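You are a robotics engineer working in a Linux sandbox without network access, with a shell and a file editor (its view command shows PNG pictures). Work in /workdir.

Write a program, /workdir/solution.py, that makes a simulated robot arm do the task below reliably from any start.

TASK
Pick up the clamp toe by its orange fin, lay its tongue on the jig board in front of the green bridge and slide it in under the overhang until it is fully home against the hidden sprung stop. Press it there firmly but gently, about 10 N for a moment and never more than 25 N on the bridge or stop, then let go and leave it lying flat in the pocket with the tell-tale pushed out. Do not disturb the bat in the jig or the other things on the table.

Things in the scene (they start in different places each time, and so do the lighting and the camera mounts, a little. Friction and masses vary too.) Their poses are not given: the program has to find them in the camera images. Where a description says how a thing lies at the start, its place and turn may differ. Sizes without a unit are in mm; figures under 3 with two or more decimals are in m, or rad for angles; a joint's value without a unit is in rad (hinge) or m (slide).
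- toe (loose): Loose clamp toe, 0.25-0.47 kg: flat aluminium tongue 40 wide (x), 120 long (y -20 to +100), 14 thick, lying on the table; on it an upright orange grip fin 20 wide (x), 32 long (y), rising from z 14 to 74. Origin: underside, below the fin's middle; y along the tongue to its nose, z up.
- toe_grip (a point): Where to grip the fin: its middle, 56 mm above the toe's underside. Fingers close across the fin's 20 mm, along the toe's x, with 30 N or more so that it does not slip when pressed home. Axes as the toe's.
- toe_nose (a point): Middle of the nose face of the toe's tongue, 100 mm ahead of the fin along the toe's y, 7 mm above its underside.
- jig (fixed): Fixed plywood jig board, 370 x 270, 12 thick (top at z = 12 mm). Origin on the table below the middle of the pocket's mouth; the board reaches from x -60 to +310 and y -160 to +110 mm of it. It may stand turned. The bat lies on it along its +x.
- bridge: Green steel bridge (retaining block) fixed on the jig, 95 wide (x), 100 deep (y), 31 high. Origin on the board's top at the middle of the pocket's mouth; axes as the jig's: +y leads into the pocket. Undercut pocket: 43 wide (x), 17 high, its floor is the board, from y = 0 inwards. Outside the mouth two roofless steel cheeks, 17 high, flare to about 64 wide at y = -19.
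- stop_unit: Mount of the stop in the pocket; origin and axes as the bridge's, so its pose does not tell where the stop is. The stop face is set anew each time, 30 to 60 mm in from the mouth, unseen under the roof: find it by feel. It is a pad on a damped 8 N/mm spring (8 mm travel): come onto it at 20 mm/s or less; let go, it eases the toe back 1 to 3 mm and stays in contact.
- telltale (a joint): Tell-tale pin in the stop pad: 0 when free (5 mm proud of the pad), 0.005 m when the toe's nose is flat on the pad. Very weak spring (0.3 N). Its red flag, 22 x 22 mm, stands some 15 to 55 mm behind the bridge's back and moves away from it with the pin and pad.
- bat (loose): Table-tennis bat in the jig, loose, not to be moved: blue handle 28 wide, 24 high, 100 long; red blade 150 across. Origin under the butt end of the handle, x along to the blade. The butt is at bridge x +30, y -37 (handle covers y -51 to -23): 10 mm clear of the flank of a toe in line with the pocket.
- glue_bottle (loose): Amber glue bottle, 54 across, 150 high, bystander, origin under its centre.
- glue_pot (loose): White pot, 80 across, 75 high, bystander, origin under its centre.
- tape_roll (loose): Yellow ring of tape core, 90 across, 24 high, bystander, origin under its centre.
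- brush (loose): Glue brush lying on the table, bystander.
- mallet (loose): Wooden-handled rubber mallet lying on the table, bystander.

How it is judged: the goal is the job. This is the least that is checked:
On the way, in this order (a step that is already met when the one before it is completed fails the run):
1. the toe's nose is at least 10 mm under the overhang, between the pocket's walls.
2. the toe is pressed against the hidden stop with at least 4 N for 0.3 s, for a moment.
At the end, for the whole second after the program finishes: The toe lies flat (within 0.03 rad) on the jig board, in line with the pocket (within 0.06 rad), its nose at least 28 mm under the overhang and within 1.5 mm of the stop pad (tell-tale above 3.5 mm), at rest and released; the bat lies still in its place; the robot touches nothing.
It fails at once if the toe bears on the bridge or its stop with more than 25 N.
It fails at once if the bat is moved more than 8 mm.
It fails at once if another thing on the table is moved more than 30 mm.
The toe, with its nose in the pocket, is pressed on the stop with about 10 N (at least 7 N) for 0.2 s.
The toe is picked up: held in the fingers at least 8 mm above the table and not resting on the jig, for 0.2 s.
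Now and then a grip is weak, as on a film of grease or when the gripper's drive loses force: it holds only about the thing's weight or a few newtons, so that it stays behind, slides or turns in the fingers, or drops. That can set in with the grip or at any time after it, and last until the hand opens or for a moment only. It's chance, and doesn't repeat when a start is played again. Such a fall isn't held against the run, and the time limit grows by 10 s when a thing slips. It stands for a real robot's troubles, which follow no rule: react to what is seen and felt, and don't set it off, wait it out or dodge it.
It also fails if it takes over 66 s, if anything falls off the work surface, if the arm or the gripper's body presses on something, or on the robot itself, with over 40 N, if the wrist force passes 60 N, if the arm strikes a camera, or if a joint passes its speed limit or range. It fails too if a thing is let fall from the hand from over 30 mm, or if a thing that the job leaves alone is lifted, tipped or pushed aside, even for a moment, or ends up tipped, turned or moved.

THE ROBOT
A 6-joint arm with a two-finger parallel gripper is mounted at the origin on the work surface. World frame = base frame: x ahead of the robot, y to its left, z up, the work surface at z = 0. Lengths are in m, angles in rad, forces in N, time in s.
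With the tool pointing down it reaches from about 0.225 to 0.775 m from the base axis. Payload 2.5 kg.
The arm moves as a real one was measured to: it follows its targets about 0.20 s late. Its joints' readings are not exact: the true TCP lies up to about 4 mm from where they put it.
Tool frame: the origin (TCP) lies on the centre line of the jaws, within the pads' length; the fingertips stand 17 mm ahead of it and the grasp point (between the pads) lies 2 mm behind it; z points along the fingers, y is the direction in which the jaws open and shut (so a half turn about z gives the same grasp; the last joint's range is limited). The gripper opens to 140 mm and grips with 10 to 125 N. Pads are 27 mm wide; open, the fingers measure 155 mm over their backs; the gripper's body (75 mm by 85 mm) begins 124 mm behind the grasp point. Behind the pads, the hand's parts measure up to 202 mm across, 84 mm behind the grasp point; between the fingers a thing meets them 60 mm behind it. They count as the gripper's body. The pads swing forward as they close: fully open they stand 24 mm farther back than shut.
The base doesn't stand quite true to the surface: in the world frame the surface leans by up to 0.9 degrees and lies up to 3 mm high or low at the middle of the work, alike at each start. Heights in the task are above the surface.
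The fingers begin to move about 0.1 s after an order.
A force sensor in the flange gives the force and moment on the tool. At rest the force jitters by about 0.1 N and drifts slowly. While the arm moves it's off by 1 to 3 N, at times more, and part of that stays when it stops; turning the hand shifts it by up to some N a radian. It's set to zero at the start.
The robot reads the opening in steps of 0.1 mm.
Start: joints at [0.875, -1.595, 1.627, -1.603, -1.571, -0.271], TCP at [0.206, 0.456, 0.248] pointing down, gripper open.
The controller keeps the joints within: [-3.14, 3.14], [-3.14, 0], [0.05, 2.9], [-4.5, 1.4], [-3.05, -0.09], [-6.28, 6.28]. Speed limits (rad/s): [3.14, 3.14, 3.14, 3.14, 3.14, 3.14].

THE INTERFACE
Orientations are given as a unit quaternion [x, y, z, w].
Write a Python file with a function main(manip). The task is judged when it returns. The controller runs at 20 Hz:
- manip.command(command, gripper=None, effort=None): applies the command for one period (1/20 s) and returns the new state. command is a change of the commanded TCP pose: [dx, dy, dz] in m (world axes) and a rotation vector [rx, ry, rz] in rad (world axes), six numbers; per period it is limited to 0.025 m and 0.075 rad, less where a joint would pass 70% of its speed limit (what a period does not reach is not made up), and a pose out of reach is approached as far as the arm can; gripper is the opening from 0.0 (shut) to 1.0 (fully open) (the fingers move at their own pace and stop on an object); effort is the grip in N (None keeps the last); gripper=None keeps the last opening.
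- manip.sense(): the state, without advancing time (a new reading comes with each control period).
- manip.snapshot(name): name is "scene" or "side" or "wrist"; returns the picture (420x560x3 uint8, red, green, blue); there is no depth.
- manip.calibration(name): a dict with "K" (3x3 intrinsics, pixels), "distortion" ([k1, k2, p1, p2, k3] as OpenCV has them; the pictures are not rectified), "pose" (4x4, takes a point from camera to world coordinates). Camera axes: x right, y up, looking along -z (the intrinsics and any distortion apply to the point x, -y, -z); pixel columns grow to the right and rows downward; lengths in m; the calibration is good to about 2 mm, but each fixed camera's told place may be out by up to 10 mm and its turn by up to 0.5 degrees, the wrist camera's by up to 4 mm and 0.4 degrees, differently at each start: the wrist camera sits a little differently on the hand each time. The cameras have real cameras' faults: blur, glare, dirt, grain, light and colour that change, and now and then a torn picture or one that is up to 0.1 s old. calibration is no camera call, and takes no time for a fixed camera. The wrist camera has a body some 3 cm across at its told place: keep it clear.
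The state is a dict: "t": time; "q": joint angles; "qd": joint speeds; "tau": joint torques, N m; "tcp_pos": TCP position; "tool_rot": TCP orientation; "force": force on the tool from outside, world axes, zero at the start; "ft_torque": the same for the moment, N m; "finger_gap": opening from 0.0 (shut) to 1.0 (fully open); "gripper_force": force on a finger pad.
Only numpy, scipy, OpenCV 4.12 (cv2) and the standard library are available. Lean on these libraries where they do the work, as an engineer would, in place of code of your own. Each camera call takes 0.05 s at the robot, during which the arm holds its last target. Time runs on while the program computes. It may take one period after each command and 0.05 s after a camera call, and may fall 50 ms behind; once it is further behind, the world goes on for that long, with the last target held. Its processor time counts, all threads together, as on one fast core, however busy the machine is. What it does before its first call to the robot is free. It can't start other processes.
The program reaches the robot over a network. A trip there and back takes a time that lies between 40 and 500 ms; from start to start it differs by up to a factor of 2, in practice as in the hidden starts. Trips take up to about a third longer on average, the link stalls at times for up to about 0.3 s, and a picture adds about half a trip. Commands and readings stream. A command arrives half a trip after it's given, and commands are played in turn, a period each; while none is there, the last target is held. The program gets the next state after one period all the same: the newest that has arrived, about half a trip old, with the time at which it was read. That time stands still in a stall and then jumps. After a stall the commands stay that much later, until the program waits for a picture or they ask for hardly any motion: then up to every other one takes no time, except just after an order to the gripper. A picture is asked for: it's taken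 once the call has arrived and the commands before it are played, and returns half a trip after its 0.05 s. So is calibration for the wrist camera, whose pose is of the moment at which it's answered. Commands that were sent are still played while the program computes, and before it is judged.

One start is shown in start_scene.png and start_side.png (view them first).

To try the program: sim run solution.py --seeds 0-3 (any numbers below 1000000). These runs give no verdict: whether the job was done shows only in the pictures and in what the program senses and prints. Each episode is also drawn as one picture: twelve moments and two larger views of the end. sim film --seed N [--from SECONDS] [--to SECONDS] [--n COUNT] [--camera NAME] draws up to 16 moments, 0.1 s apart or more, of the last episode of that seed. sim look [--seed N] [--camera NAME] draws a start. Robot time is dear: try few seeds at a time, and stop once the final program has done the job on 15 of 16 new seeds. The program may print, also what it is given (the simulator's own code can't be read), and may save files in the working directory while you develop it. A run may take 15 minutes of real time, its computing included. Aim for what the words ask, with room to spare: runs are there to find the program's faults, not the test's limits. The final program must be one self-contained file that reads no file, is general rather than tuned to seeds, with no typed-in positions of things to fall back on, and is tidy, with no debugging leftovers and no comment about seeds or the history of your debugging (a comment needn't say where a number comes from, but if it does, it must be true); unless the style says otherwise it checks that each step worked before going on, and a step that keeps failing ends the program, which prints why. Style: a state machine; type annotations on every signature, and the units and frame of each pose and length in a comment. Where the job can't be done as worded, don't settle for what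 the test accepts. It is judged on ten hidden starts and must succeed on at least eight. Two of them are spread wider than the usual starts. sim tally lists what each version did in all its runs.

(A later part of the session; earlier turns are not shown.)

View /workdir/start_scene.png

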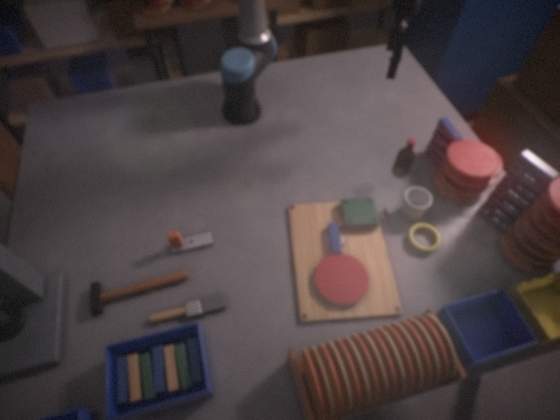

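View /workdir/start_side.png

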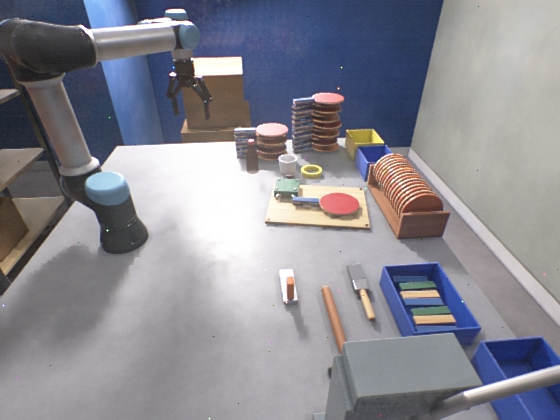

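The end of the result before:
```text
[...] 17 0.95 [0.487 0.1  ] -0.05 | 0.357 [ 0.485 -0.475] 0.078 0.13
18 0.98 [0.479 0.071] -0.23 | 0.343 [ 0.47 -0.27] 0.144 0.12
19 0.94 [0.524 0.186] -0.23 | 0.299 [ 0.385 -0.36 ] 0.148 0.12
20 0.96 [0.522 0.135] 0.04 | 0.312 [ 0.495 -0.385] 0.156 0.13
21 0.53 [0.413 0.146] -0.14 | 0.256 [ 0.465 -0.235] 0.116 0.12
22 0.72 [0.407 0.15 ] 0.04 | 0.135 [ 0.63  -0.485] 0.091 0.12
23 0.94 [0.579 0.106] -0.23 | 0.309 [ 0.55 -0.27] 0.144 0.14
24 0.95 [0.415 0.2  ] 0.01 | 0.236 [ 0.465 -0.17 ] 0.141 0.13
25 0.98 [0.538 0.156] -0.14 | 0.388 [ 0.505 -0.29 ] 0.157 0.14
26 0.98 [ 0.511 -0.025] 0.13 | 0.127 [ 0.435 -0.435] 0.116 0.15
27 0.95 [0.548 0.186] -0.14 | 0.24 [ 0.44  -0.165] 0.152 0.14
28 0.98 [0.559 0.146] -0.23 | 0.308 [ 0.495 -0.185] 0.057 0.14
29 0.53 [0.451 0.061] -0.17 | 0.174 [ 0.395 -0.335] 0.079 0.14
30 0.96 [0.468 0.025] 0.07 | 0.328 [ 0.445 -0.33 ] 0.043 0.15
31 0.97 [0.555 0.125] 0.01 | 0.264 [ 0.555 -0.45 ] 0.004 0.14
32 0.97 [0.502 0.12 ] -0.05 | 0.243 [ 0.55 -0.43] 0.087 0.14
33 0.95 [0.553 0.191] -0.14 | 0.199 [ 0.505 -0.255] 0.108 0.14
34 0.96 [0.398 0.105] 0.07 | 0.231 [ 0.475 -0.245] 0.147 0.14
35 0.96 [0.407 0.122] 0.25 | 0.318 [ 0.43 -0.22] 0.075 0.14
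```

```bash
cd /workdir; (sed '/^if __name__/,$d' dev/coarse.py; cat <<'E'
import pickle,os
from scipy.spatial.transform import Rotation as R
np.set_printoptions(precision=4,suppress=True)
def rot(yaw): return R.from_euler('z',yaw+np.pi/2)*R.from_euler('x',np.pi)
def main(m):
    s=m.sense(); P=[s['tcp_pos'].copy(),R.from_quat(s['tool_rot'])]
    D=[]
    def snap(n,tag):
        im=m.snapshot(n); c=m.calibration(n); s=m.sense()
        D.append((tag,im,c,s))
        if n=='wrist':
            T=np.eye(4);T[:3,:3]=R.from_quat(s['tool_rot']).as_matrix();T[:3,3]=s['tcp_pos']
            print(tag,s['t'],s['tcp_pos']-P[0],(np.linalg.inv(T)@c['pose'])[:3,3],s['force'],s['ft_torque'])
        return View(im,c['K'],c['distortion'],c['pose'])
    def go(p,yaw,v=0.3,g=None):
        dp=np.array(p)-P[0]; dr=(rot(yaw)*P[1].inv()).as_rotvec()
        n=int(max(np.linalg.norm(dp)/v,np.linalg.norm(dr)/0.8,0.5)*20)+1
        u=np.diff((1-np.cos(np.linspace(0,np.pi,n+1)))/2)
        for k in u: m.command(np.r_[dp*k,dr*k],gripper=g)
        for i in range(10): m.command(np.zeros(6))
        P[0]=np.array(p);P[1]=rot(yaw)
    vs=[snap('scene','scene'),snap('side','side')]
    _,j,jy=find_jig(vs[0]); _,f,_=find_fin(vs)
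    ey=np.array([-np.sin(jy),np.cos(jy)])
    go([*(j-0.03*ey),0.14],jy); snap('wrist','jig1')
    go([*(j-0.13*ey),0.075],jy,g=0.45); snap('wrist','jig2')
    go([*(j-0.13*ey),0.14],jy)
    go([*f,0.14],0); snap('wrist','toe1')
    go([*f,0.105],0); snap('wrist','toe2')
    pickle.dump(D,open(f'data/p1_{len([x for x in os.listdir("data") if x.startswith("p1_")])}.pkl','wb'))
E
) > dev/p1.py; for s in 1 11 21; do sim run dev/p1.py --seeds $s; done; python3 -c "
import cv2,numpy as np,pickle
rows=[np.hstack([d[1][...,::-1] for d in pickle.load(open(f'data/p1_{i}.pkl','rb'))[2:5]]) for i in range(3)]
cv2.imwrite('m1.png',np.vstack(rows))"
```

View /workdir/m1.png

```text
seed 1: ran (10.82 s, 0.11 s of it while the program computed)
  peaks (forces smoothed over 0.04 s; joint_speed as a share of its limit): {'wrist_N': 1.5, 'joint_speed': 0.46}
  printed:
    jig1 3.2583 [-0.  0.  0.] [ 0.0837 -0.0144 -0.2066] [1.8252 3.7552 0.2485] [ 0.0273  0.007  -0.0273]
    jig2 4.65 [-0.  0.  0.] [ 0.0837 -0.0144 -0.2066] [1.7881 3.4279 0.1685] [ 0.0114 -0.0082 -0.0318]
    toe1 8.0167 [ 0.  0. -0.] [ 0.0837 -0.0144 -0.2066] [2.0049 2.3341 0.4319] [ 0.0179  0.0091 -0.0175]
    toe2 9.475 [0. 0. 0.] [ 0.0837 -0.0144 -0.2066] [1.6581 1.9169 0.6628] [ 0.0187  0.0005 -0.0253]
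seed 1 drawn, picture: /workdir/pics/film_2_1.png
1 run
seed 11: ran (9.81 s, 0.1 s of it while the program computed)
  peaks (forces smoothed over 0.04 s; joint_speed as a share of its limit): {'wrist_N': 1.49, 'joint_speed': 0.36}
  printed:
    jig1 2.5083 [-0.  0.  0.] [ 0.0837 -0.0144 -0.2067] [0.3589 0.1073 0.4991] [-0.0095  0.0115 -0.0078]
    jig2 3.9833 [0. 0. 0.] [ 0.0837 -0.0144 -0.2067] [0.7168 0.1887 0.6393] [0.0119 0.0118 0.003 ]
    toe1 7.125 [-0.  0. -0.] [ 0.0837 -0.0144 -0.2066] [ 0.7915  0.6795 -0.0447] [-0.0066  0.0094 -0.0094]
    toe2 8.45 [-0. -0.  0.] [ 0.0837 -0.0144 -0.2067] [ 1.0611 -0.4327  0.7037] [ 0.0211  0.0415 -0.0092]
seed 11 drawn, picture: /workdir/pics/film_3_11.png
1 run
seed 21: ran (9.53 s, 0.09 s of it while the program computed)
  peaks (forces smoothed over 0.04 s; joint_speed as a share of its limit): {'wrist_N': 1.77, 'joint_speed': 0.41}
  printed:
    jig1 2.675 [-0.0001  0.0001  0.    ] [ 0.0837 -0.0144 -0.2066] [-0.4387  0.8527  0.2232] [-0.0208  0.0085 -0.0301]
    jig2 4.0583 [0. 0. 0.] [ 0.0837 -0.0144 -0.2066] [-0.1333  0.8361  0.2822] [-0.0219  0.0111 -0.0249]
    toe1 6.8 [-0.  0. -0.] [ 0.0837 -0.0144 -0.2066] [-0.7184  0.9207 -0.1236] [ 0.0035  0.0044 -0.043 ]
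    toe2 8.1833 [0. 0. 0.] [ 0.0837 -0.0144 -0.2066] [0.0341 0.7106 0.5355] [-0.0144  0.0205 -0.0279]
seed 21 drawn, picture: /workdir/pics/film_4_21.png
1 run
```

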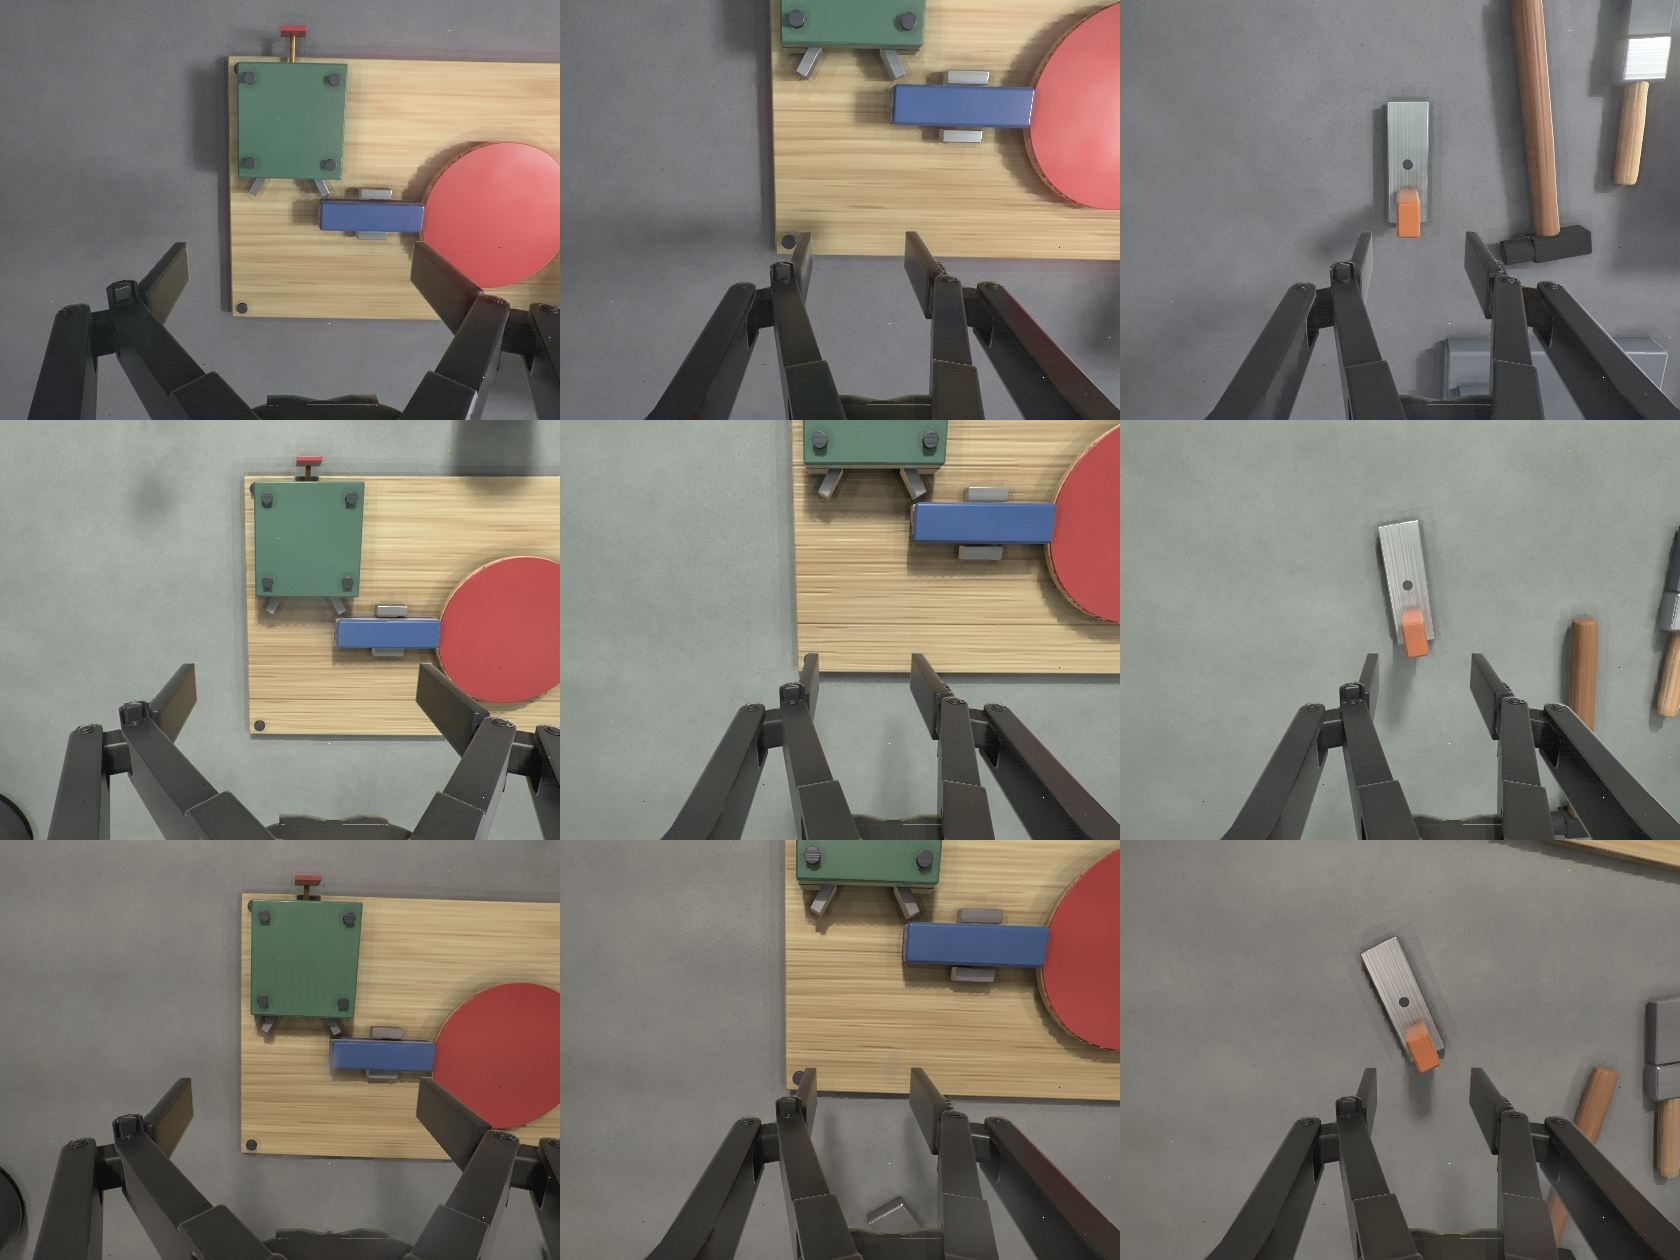

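```bash
cd /workdir; python3 -c "
import cv2,numpy as np,pickle
rows=[]
for i in range(3):
    D=pickle.load(open(f'data/p1_{i}.pkl','rb'))
    a=cv2.resize(D[2][1][20:220,210:390,::-1],None,fx=2.5,fy=2.5,interpolation=cv2.INTER_CUBIC)
    b=cv2.resize(D[3][1][0:125,210:400,::-1],None,fx=4,fy=4,interpolation=cv2.INTER_CUBIC)
    c=cv2.resize(D[5][1][60:260,220:360,::-1],None,fx=2.5,fy=2.5,interpolation=cv2.INTER_CUBIC)
    rows.append(np.hstack([a,b,c]))
cv2.imwrite('m1.png',np.vstack(rows))"
```

View /workdir/m1.png

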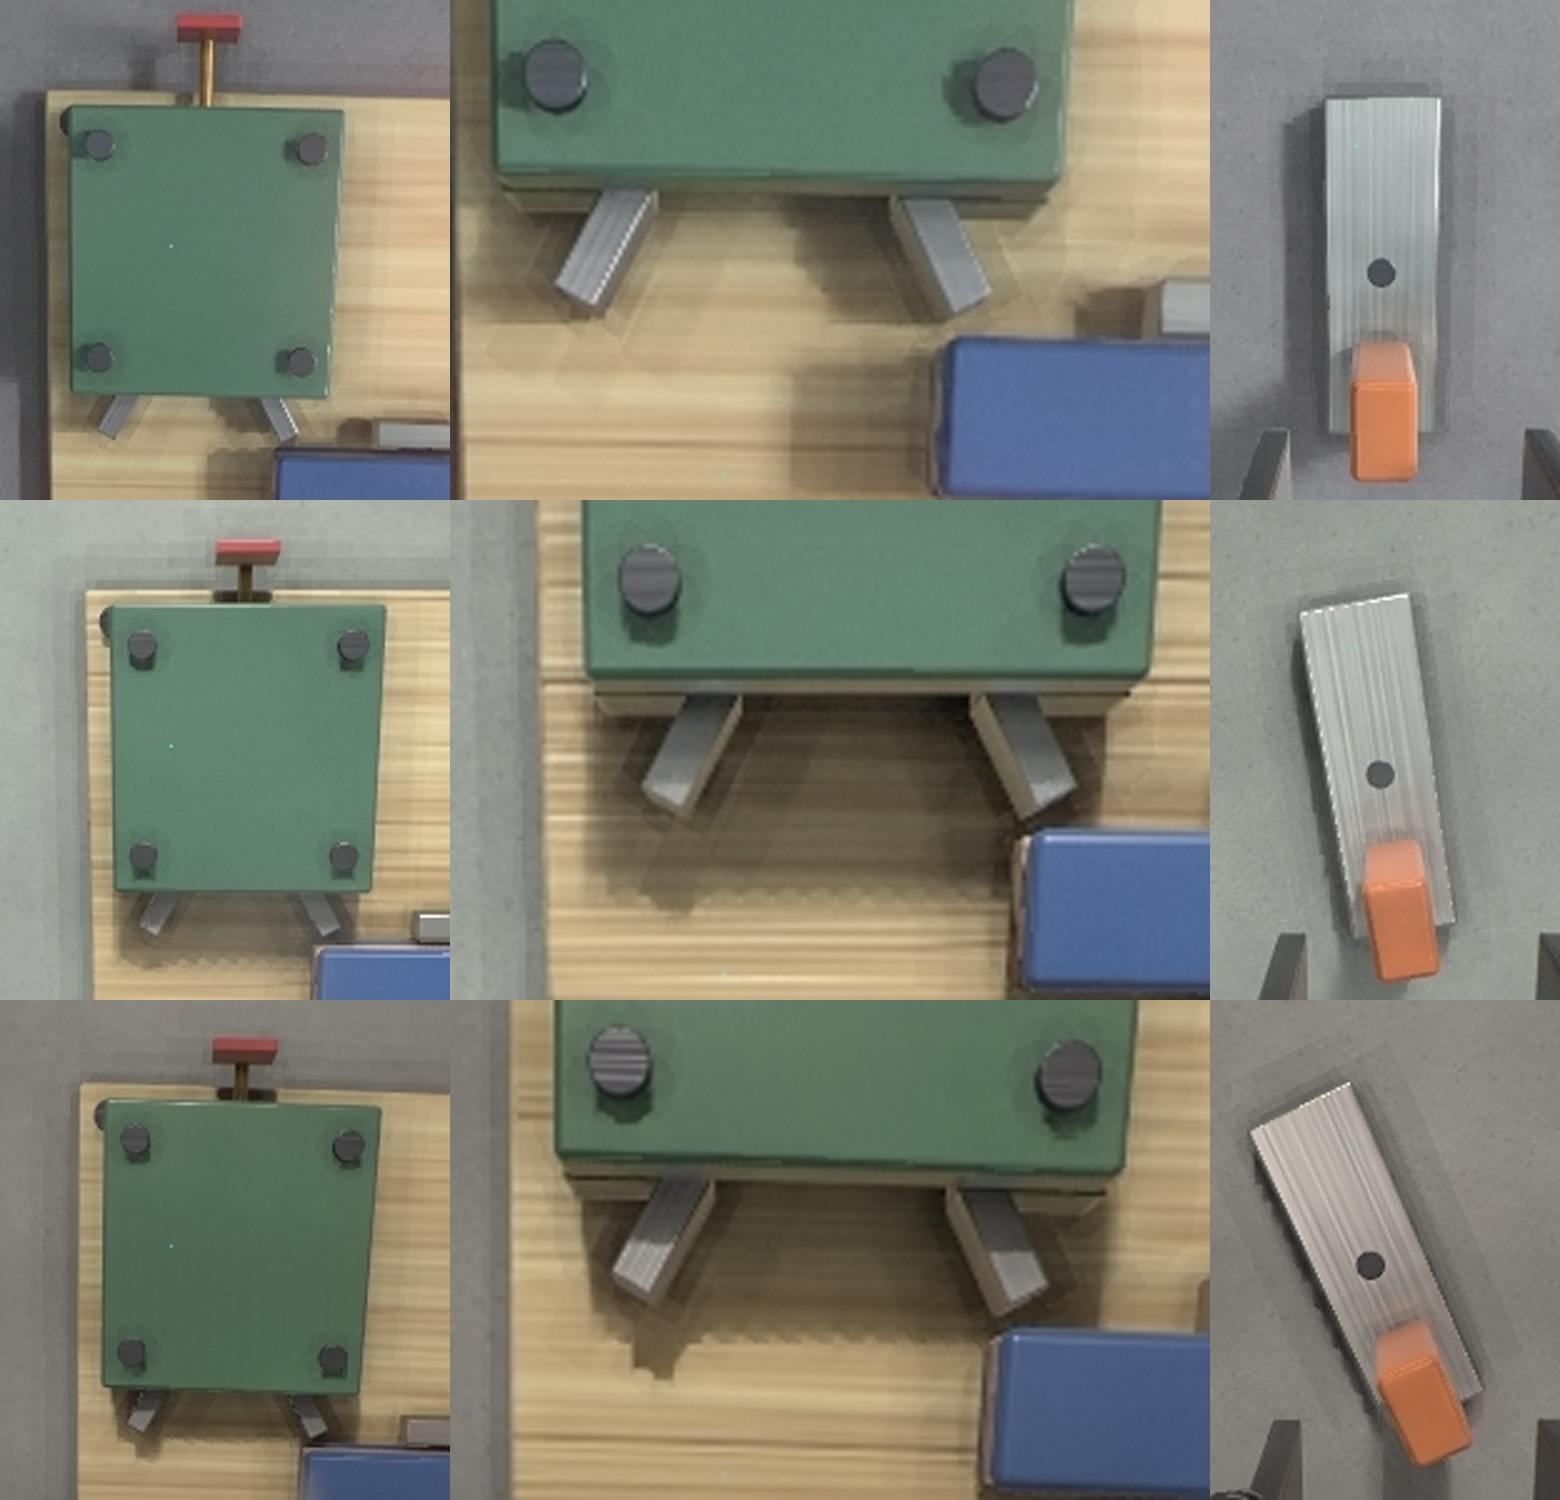

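```bash
cd /workdir; cat > dev/vision.py <<'E'
from __future__ import annotations

from dataclasses import dataclass
from enum import Enum, auto
from typing import Any, Callable

import cv2
import numpy as np
from scipy.optimize import least_squares
from scipy.spatial.transform import Rotation

Array = np.ndarray

# ---------------------------------------------------------------- geometry

BOARD_TOP = 0.012       # m above the table
BRIDGE_TOP = 0.031      # m above the board
TONGUE_TOP = 0.014      # m, toe z
FIN_TOP = 0.074         # m, toe z
NOSE = np.array([0.0, 0.100, 0.0])      # m, toe frame: middle of the nose's lower edge
BLADE = np.array([0.205, -0.037])       # m, bridge frame: centre of the bat's blade


def pose_of(position: Array | list[float], yaw: float = 0.0) -> Array:
    """Level 4x4 pose at `position` (m), turned by `yaw` (rad) about z."""
    pose = np.eye(4)
    pose[:3, :3] = Rotation.from_euler("z", yaw).as_matrix()
    pose[:3, 3] = position
    return pose


def nudged(pose: Array, change: Array) -> Array:
    """`pose` moved in its own axes by [x, y, z] (m) and a rotation vector (rad)."""
    step = np.eye(4)
    step[:3, :3] = Rotation.from_rotvec(change[3:]).as_matrix()
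    step[:3, 3] = change[:3]
    return pose @ step


def apply(pose: Array, points: Array) -> Array:
    """Points (m) given in the frame `pose`, expressed in that frame's parent."""
    return points @ pose[:3, :3].T + pose[:3, 3]


def yaw_of(pose: Array) -> float:
    """Heading (rad) of the pose's x axis about the parent's z."""
    return float(np.arctan2(pose[1, 0], pose[0, 0]))


# ------------------------------------------------------------------ vision


@dataclass
class View:
    """A picture with its calibration; `pose` takes camera points to the world (m)."""

    image: Array
    matrix: Array
    distortion: Array
    pose: Array

    def project(self, points: Array) -> Array:
        """Pixels [column, row] of world points (m), for arrays of any leading shape."""
        cam = (points - self.pose[:3, 3]) @ self.pose[:3, :3]
        depth = np.maximum(-cam[..., 2], 1e-3)
        x, y = cam[..., 0] / depth, -cam[..., 1] / depth
        k1, k2, p1, p2, k3 = self.distortion
        r2 = np.minimum(x * x + y * y, 1.5)     # the lens model folds back outside the picture
        radial = 1 + r2 * (k1 + r2 * (k2 + r2 * k3))
        u = x * radial + 2 * p1 * x * y + p2 * (r2 + 2 * x * x)
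        v = y * radial + p1 * (r2 + 2 * y * y) + 2 * p2 * x * y
        return np.stack([u, v], -1) * np.diag(self.matrix)[:2] + self.matrix[:2, 2]

    def on_plane(self, pixels: Array, height: float) -> Array:
        """World points (m) where the rays of `pixels` (n x 2) meet the plane z = `height`."""
        flat = cv2.undistortPoints(pixels.astype(np.float64).reshape(-1, 1, 2),
                                   self.matrix, self.distortion)[:, 0]
        rays = np.c_[flat[:, 0], -flat[:, 1], -np.ones(len(flat))] @ self.pose[:3, :3].T
        eye = self.pose[:3, 3]
        return eye + rays * ((height - eye[2]) / rays[:, 2:])

    def log_colour(self, blur: float) -> Array:
        """Log of the blurred (sigma in pixels) picture, balanced on its mostly grey middle."""
        image = cv2.GaussianBlur(self.image.astype(np.float32), (0, 0), blur)
        grey = np.median(image[40:315:5, 60:500:5].reshape(-1, 3), axis=0)
        return np.log(image / np.maximum(grey, 1.0) + 0.15)


def sample(image: Array, pixels: Array) -> Array:
    """Bilinear lookup of a 2-D array of pixels."""
    return cv2.remap(image, pixels.astype(np.float32), None, cv2.INTER_LINEAR,
                     borderMode=cv2.BORDER_REPLICATE)


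@dataclass
class Outline:
    """Points along a thing's edges (m, its own frame), their unit tangents and edge names."""

    points: Array
    tangents: Array
    names: Array


def outline(edges: dict[str, tuple[list[float], list[float]]]) -> Outline:
    """Outline with a point every 3 mm along straight edges whose ends are given in mm."""
    points, tangents, names = [], [], []
    for name, ends in edges.items():
        start, end = np.array(ends, float) / 1000
        length = np.linalg.norm(end - start)
        count = int(length / 0.003) + 1
        points.append(np.linspace(start, end, count))
        tangents.append(np.tile((end - start) / length, (count, 1)))
        names += [name] * count
    return Outline(np.vstack(points), np.vstack(tangents), np.array(names))


TOE_OUTLINE = outline({
    "left": ([-20, 20, 14], [-20, 97, 14]),
    "right": ([20, 20, 14], [20, 97, 14]),
    "nose": ([-17, 100, 14], [17, 100, 14]),
    "fin left": ([-10, -13, 74], [-10, 13, 74]),
    "fin right": ([10, -13, 74], [10, 13, 74]),
    "fin front": ([-7, 16, 74], [7, 16, 74]),
    "fin back": ([-7, -16, 74], [7, -16, 74]),
})
BRIDGE_OUTLINE = outline({
    "left": ([-47.5, 3, 31], [-47.5, 97, 31]),
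    "right": ([47.5, 3, 31], [47.5, 97, 31]),
    "front": ([-44, 0, 31], [44, 0, 31]),
    "back": ([-44, 100, 31], [44, 100, 31]),
})


def edge_pixels(view: View, shape: Outline, poses: Array) -> tuple[Array, Array]:
    """Pixels of an outline and the edges' unit normals there, for world poses (... x 4 x 4)."""
    turn = np.swapaxes(poses[..., :3, :3], -1, -2)
    points = shape.points @ turn + poses[..., None, :3, 3]
    pixels = view.project(points)
    along = view.project(points + 0.001 * shape.tangents @ turn) - pixels
    along /= np.linalg.norm(along, axis=-1, keepdims=True) + 1e-9
    return pixels, along[..., ::-1] * [1, -1]


def search_outline(view: View, shape: Outline, centre: Array, reach: float, yaws: Array) -> Array:
    """Level world pose, within `reach` (m) of `centre` (world, m), best backed by edges."""
    colour = view.log_colour(1.3)
    dx = cv2.Sobel(colour, cv2.CV_32F, 1, 0, scale=1 / 8)
    dy = cv2.Sobel(colour, cv2.CV_32F, 0, 1, scale=1 / 8)
    tensor = np.dstack([(dx * dx).sum(2), (dx * dy).sum(2), (dy * dy).sum(2)])
    steps = np.arange(-reach, reach + 1e-6, 0.002)
    shifts = np.array([[x, y, 0.0] for x in steps for y in steps])
    poses = np.array([pose_of(centre, yaw) for yaw in yaws])
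    pixels, normals = edge_pixels(view, shape, poses)
    # Over so short a reach the pixels move linearly with the shift.
    slopes = [edge_pixels(view, shape, pose_of(0.01 * axis) @ poses)[0] - pixels for axis in np.eye(3)[:2]]
    best_score, best = -np.inf, poses[0]
    for k, pose in enumerate(poses):
        at = pixels[k] + 100 * (shifts[:, :1, None] * slopes[0][k] + shifts[:, 1:2, None] * slopes[1][k])
        xx, xy, yy = np.moveaxis(sample(tensor, at), -1, 0)
        nx, ny = normals[k].T
        across = xx * nx * nx + 2 * xy * nx * ny + yy * ny * ny
        scores = ((2 * across - xx - yy) / (xx + yy + 0.03 ** 2)).mean(1)
        if scores.max() > best_score:
            best_score, best = scores.max(), pose_of(shifts[scores.argmax()]) @ pose
    return best


@dataclass
class Fit:
    """A fitted world pose (m), and for each edge the share of it that the picture backs."""

    pose: Array
    support: dict[str, float]


def fit_outline(view: View, shape: Outline, guess: Array, sigma: list[float], reach: float) -> Fit:
    """Snap an outline to the picture's edges, which are sought within `reach` pixels.

    `sigma` is the doubt in the world pose `guess`, in its own axes: x, y, z (m), then turns (rad).
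    """
    colour = view.log_colour(0.7)
    scale = np.array(sigma)
    change = np.zeros(6)
    for radius in (reach, reach / 2, 2.0, 1.5):
        pixels, normals = edge_pixels(view, shape, nudged(guess, change * scale))
        offsets = np.arange(-radius - 1, radius + 1.01, 0.25)
        strip = pixels[:, None] + offsets[:, None] * normals[:, None]
        profile = sum(sample(colour, strip + side * normals[:, None, ::-1] * [1, -1]) for side in (-1, 0, 1)) / 3
        contrast = np.linalg.norm(profile[:, 8:] - profile[:, :-8], axis=2)
        offsets = offsets[4:-4]
        peak = (contrast * np.exp(-0.5 * (offsets / (1.5 * radius)) ** 2)).argmax(1)
        found = pixels + offsets[peak, None] * normals
        strength = contrast[np.arange(len(peak)), peak]
        inside = np.all((pixels > 3) & (pixels < np.array(view.image.shape[1::-1]) - 4), axis=1)
        weight = np.clip(strength / 0.2, 0, 1) * inside

        def misses(trial: Array) -> Array:
            shown = view.project(apply(nudged(guess, trial * scale), shape.points))
            return ((shown - found) * normals).sum(1)

        def residuals(trial: Array) -> Array:
            miss = misses(trial)
            softened = miss / (1 + (miss / 0.7) ** 2) ** 0.3
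            return np.r_[weight * softened, trial]

        change = least_squares(residuals, change, method="lm", xtol=1e-3, ftol=1e-3).x
    backed = (np.abs(misses(change)) < 1.2) & (strength > 0.07)
    support = {str(name): float(backed[(shape.names == name) & inside].sum()
                                / max(3, ((shape.names == name) & inside).sum()))
               for name in np.unique(shape.names)}
    return Fit(nudged(guess, change * scale), support)
E
cat > dev/t1.py <<'E'
import sys; sys.path.insert(0,'dev')
from vision import *
import pickle,time
np.set_printoptions(precision=4,suppress=True)
def V(d): return View(d[1],d[2]['K'],d[2]['distortion'],d[2]['pose'])
def draw(v,shape,pose,z=4):
    px=v.project(apply(pose,shape.points)); c=px.mean(0).astype(int); x0,y0=max(c[0]-70,0),max(c[1]-90,0)
    im=cv2.resize(np.ascontiguousarray(v.image[y0:y0+180,x0:x0+140,::-1]),None,fx=3,fy=3,interpolation=cv2.INTER_CUBIC)
    for p in px: cv2.circle(im,tuple(np.round(((p-[x0,y0]+.5)*3-.5)*16).astype(int)),16,(255,0,255),-1,cv2.LINE_AA,4)
    return im
rows=[]
for i in range(3):
    D=pickle.load(open(f'data/p1_{i}.pkl','rb')); row=[]
    v=V(D[2]); c=v.log_colour(1.5); m=((c[...,1]-c[...,0]>0.2)&(c[...,1]>c[...,2])).astype(np.uint8)
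    n,l,st,ce=cv2.connectedComponentsWithStats(m); k=1+st[1:,4].argmax()
    P=v.on_plane(np.argwhere(l==k)[:,::-1],0.043); r=cv2.minAreaRect(P[:,:2].astype(np.float32)*1000); print(r)
    y0=yaw_of(v.pose); y=y0+(np.radians(r[2])-y0+np.pi/4)%(np.pi/2)-np.pi/4
    g=pose_of([r[0][0]/1000,r[0][1]/1000,0.012],y)@pose_of([0,-.05,0])
    t=time.time(); f=fit_outline(v,BRIDGE_OUTLINE,g,[.005,.005,.005,.003,.003,.05],5); print('bridge',f.pose[:3,3],yaw_of(f.pose),f.support,time.time()-t); row.append(draw(v,BRIDGE_OUTLINE,f.pose))
    v=V(D[3]); f=fit_outline(v,BRIDGE_OUTLINE,f.pose,[.005,.005,.005,.003,.003,.05],5); print('bridge',f.pose[:3,3],yaw_of(f.pose),f.support); row.append(draw(v,BRIDGE_OUTLINE,f.pose))
    for d in D[4:]:
        v=V(d); c=v.log_colour(1); m=((c[...,0]-c[...,1]>0.35)&(c[...,1]-c[...,2]>0.15)).astype(np.uint8)
        n,l,st,ce=cv2.connectedComponentsWithStats(m); P=v.on_plane(ce[1:],0.06); k=np.linalg.norm(P[:,:2]-d[3]['tcp_pos'][:2],axis=1).argmin()
        t=time.time(); g=search_outline(v,TOE_OUTLINE,P[k]*[1,1,0],0.008,np.radians(np.arange(0,360,2.5))); t1=time.time()-t
        f=fit_outline(v,TOE_OUTLINE,g,[.005,.005,.005,.01,.01,.05],4); print('toe',P[k],g[:3,3],f.pose[:3,3],yaw_of(f.pose),f.pose[2,:2],np.round(list(f.support.values()),2),t1); row.append(draw(v,TOE_OUTLINE,f.pose))
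    rows.append(np.hstack(row))
cv2.imwrite('m1.png',np.vstack(rows))
E
python3 dev/t1.py
```

View /workdir/m1.png

```text
((528.7715454101562, 129.0361785888672), (79.34819793701172, 93.08580017089844), 13.019791603088379)
bridge [0.5407 0.0774 0.0241] 0.22724691459985435 {'back': 0.9, 'front': 0.6, 'left': 1.0, 'right': 0.96875} 0.03148174285888672
bridge [0.5407 0.0798 0.019 ] 0.2194977065457261 {'back': 0.0, 'front': 0.9, 'left': 1.0, 'right': 1.0}
toe [ 0.4906 -0.4645  0.06  ] [ 0.4906 -0.4625  0.    ] [ 0.4911 -0.4638 -0.0073] -0.00019785768855854282 [0.0005 0.0006] [1.   1.   0.44 1.   1.   1.   1.  ] 0.07140183448791504
toe [ 0.4911 -0.4642  0.06  ] [ 0.4911 -0.4622  0.    ] [ 0.4912 -0.4637 -0.0087] -0.003371859624507552 [-0.0035 -0.0001] [1.   1.   0.33 1.   1.   1.   1.  ] 0.07245588302612305
((493.2498779296875, 251.69827270507812), (89.543212890625, 86.39183807373047), 76.84042358398438)
bridge [0.4826 0.2042 0.0049] -0.23020597748167818 {'back': 0.8333333333333334, 'front': 0.9666666666666667, 'left': 0.90625, 'right': 1.0} 0.023406267166137695
bridge [0.4814 0.2044 0.0024] -0.23156212500799406 {'back': 0.0, 'front': 1.0, 'left': 1.0, 'right': 1.0}
toe [ 0.4516 -0.3046  0.06  ] [ 0.4516 -0.3026  0.    ] [ 0.4519 -0.3038 -0.013 ] 0.15919500314094948 [0.0033 0.0016] [0.8  0.4  0.67 1.   1.   1.   1.  ] 0.06686615943908691
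toe [ 0.4513 -0.3038  0.06  ] [ 0.4513 -0.2998  0.    ] [ 0.4518 -0.3035 -0.0134] 0.15884714201715774 [0.0045 0.0011] [0.4  0.4  0.89 1.   0.96 1.   1.  ] 0.07047486305236816
((454.8747253417969, 207.3256072998047), (94.03762817382812, 87.71289825439453), 78.38079071044922)
bridge [0.4458 0.1589 0.0031] -0.20342050869387915 {'back': 0.9333333333333333, 'front': 1.0, 'left': 1.0, 'right': 1.0} 0.016063690185546875
bridge [0.4438 0.1577 0.0042] -0.19879402778930133 {'back': 0.0, 'front': 0.9333333333333333, 'left': 1.0, 'right': 1.0}
toe [ 0.4584 -0.2128  0.06  ] [ 0.4584 -0.2128  0.    ] [ 0.4586 -0.2127 -0.0122] 0.43339614801760573 [0.0045 0.0017] [0.8  1.   0.89 1.   0.92 1.   1.  ] 0.06850743293762207
toe [ 0.4581 -0.2123  0.06  ] [ 0.4581 -0.2123  0.    ] [ 0.4585 -0.2123 -0.0122] 0.43146276104264003 [0.0046 0.0022] [0.6  1.   0.89 1.   0.92 1.   1.  ] 0.06639242172241211
```

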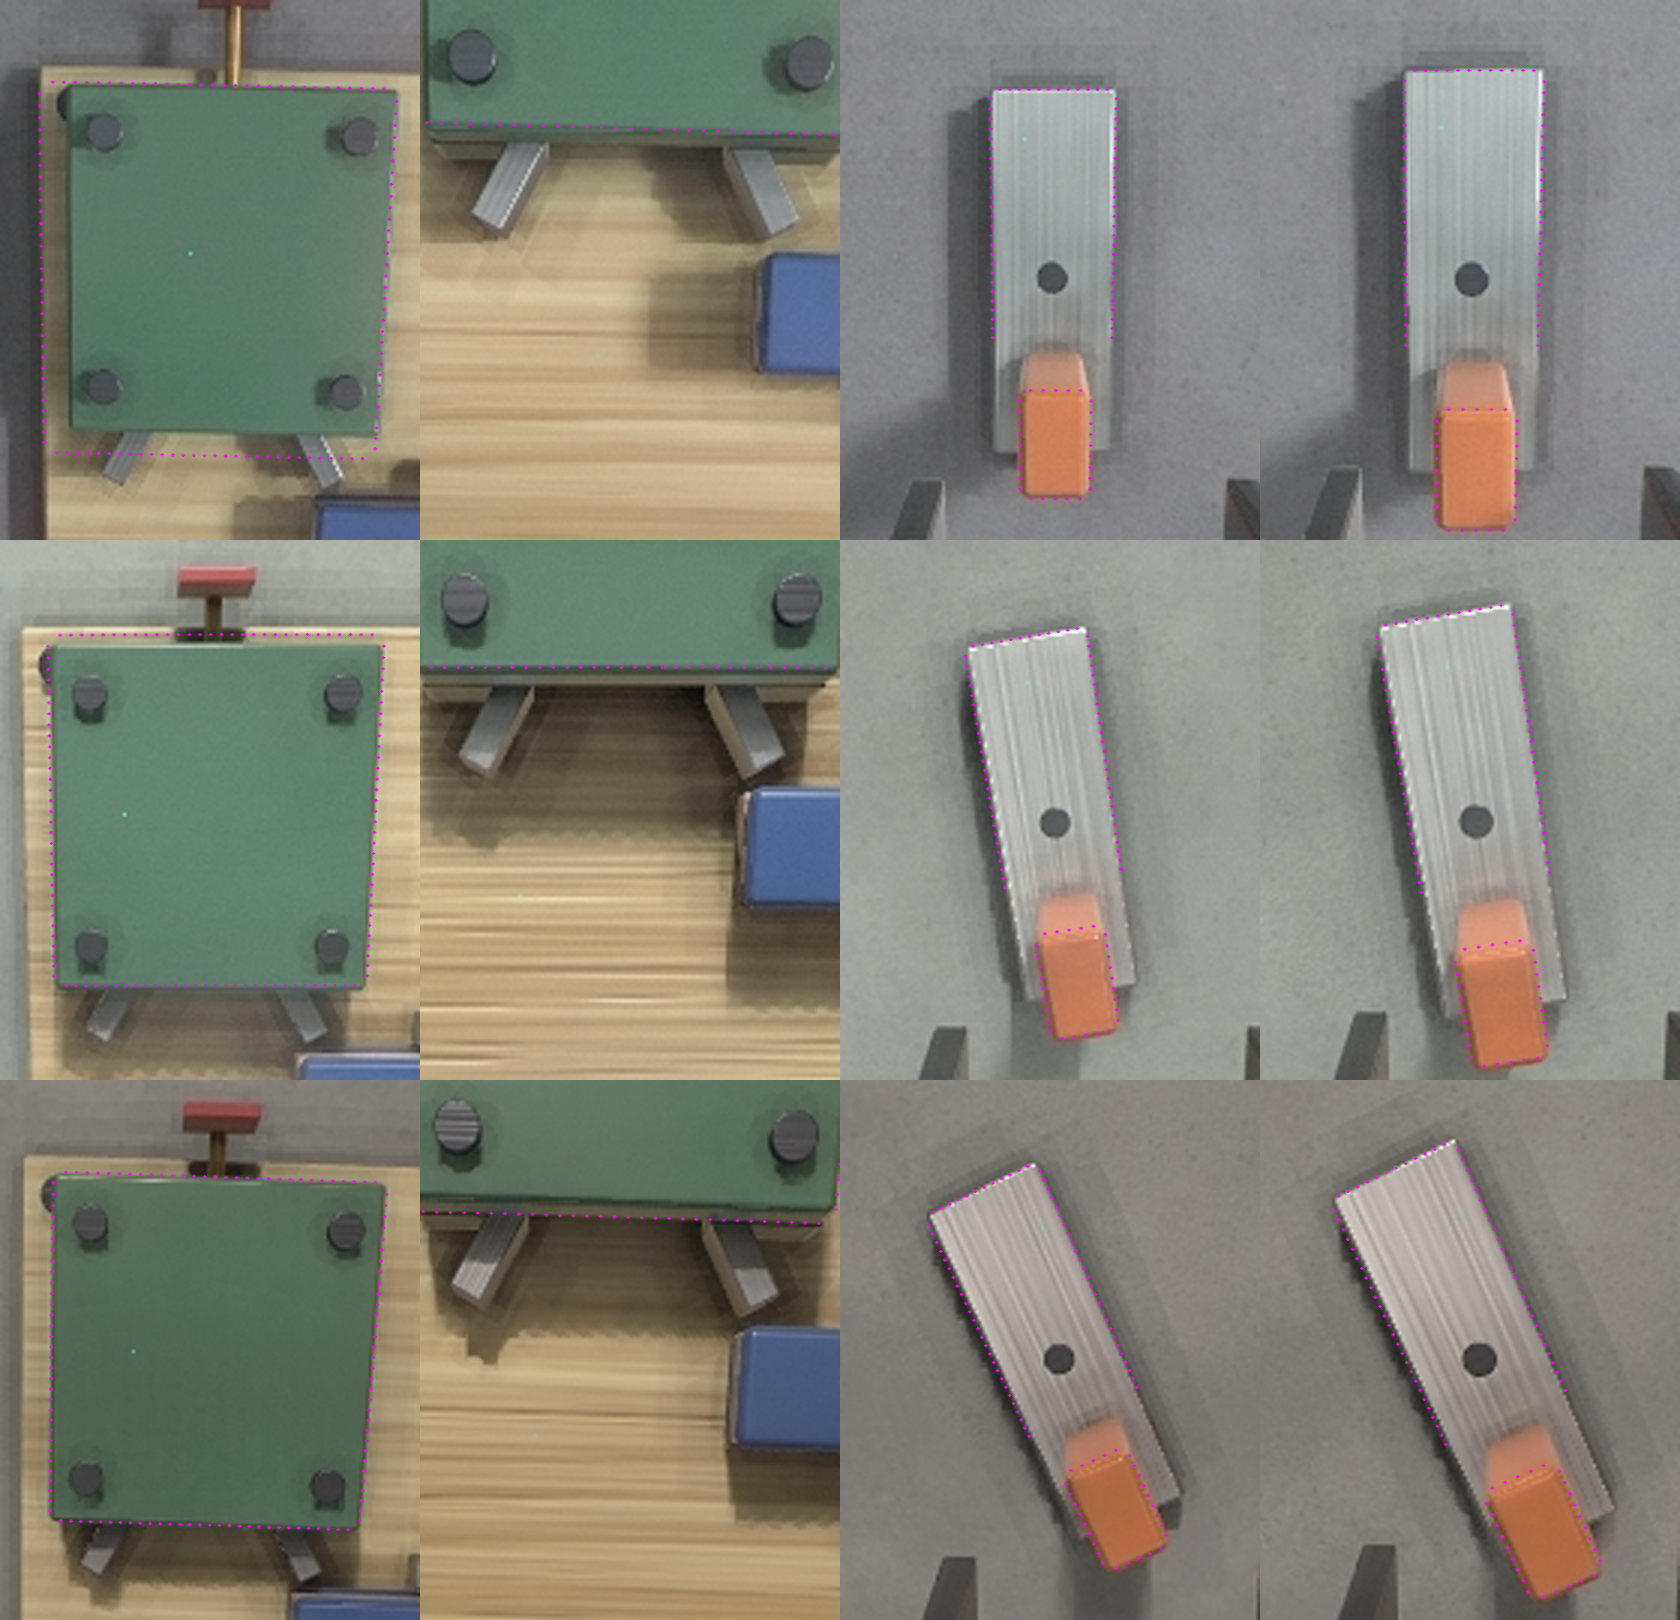

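```bash
cd /workdir; cat > dev/t2.py <<'E'
import sys; sys.path.insert(0,'dev')
from vision import *
import pickle,time
np.set_printoptions(precision=2,suppress=True)
def V(d): return View(d[1],d[2]['K'],d[2]['distortion'],d[2]['pose'])
def tri(vs,ps):
    A=0;b=0
    for v,p in zip(vs,ps):
        e=v.pose[:3,3]; r=v.on_plane(np.array([p]),0)[0]-e; r/=np.linalg.norm(r); M=np.eye(3)-np.outer(r,r); A=A+M;b=b+M@e
    return np.linalg.solve(A,b)
out=[]
for i in range(3):
    D=pickle.load(open(f'data/p1_{i}.pkl','rb')); B=[]
    for d in D[2:4]:
        v=V(d); c=v.log_colour(1.); g=c[...,1]-c[...,0]; m=((g>0.15)&(c[...,1]>c[...,2]-0.05)).astype(np.uint8)
        cs,h=cv2.findContours(m,cv2.RETR_CCOMP,cv2.CHAIN_APPROX_NONE); k=max(range(len(cs)),key=lambda k:cv2.contourArea(cs[k]))
        hs=[cv2.fitEllipse(cs[j]) for j in range(len(cs)) if h[0][j][3]==k and cv2.contourArea(cs[j])>30]
        hs.sort(key=lambda e:-e[0][1]//40*1000+e[0][0]); B.append([e[0] for e in hs]); print(np.array([e[0]+e[1] for e in hs]))
        P=v.on_plane(cs[k][:,0],0.043); r=cv2.minAreaRect(P[:,:2].astype(np.float32)*1000); print(r)
        y0=yaw_of(v.pose); y=y0+(np.radians(r[2])-y0+np.pi/4)%(np.pi/2)-np.pi/4
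        if d is D[2]: T=pose_of([r[0][0]/1000,r[0][1]/1000,0.012],y)@pose_of([0,-.05,0])
        print('bolts',apply(np.linalg.inv(T),v.on_plane(np.array(B[-1]),0.046))*1000)
        if d is D[2]:
            xs,ys=np.meshgrid(np.arange(-70,70,.25),np.arange(160,-40,-.25)); im=sample(v.image,v.project(apply(T,np.dstack([xs,ys,xs*0+31])/1000)))[...,::-1].copy()
            for x in (-47.5,0,47.5): cv2.line(im,(int((x+70)*4),0),(int((x+70)*4),800),(255,0,255))
            for y in (0,100): cv2.line(im,(0,int((160-y)*4)),(800,int((160-y)*4)),(255,0,255))
            out.append(im)
    for k in range(2):
        f=lambda b:sorted(sorted(b,key=lambda p:-p[1])[:2])[k]
        print('tri',apply(np.linalg.inv(T),tri([V(D[2]),V(D[3])],[f(B[0]),f(B[1])]))*1000)
cv2.imwrite('m1.png',np.hstack(out))
E
python3 dev/t2.py
```

View /workdir/m1.png

```text
[[249.25 162.67  11.37  12.74]
 [249.31  77.66  12.69  13.13]]
((531.7445068359375, 129.70098876953125), (88.9130630493164, 96.17923736572266), 13.348567008972168)
bolts [[-34.38  15.17  34.  ]
 [-33.93  85.8   34.  ]]
[[235.76  18.44  16.97  17.85]]
((540.2940063476562, 93.08686828613281), (89.53765869140625, 26.313465118408203), 14.153355598449707)
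bolts [[-34.76  13.68  34.  ]]
tri [-34.99  14.68  30.23]
Traceback (most recent call last):
  File "/workdir/dev/t2.py", line 30, in <module>
    print('tri',apply(np.linalg.inv(T),tri([V(D[2]),V(D[3])],[f(B[0]),f(B[1])]))*1000)
                                                                      ~^^^^^^
  File "/workdir/dev/t2.py", line 29, in <lambda>
    f=lambda b:sorted(sorted(b,key=lambda p:-p[1])[:2])[k]
               ~~~~~~~~~~~~~~~~~~~~~~~~~~~~~~~~~~~~~~~~^^^
IndexError: list index out of range
```

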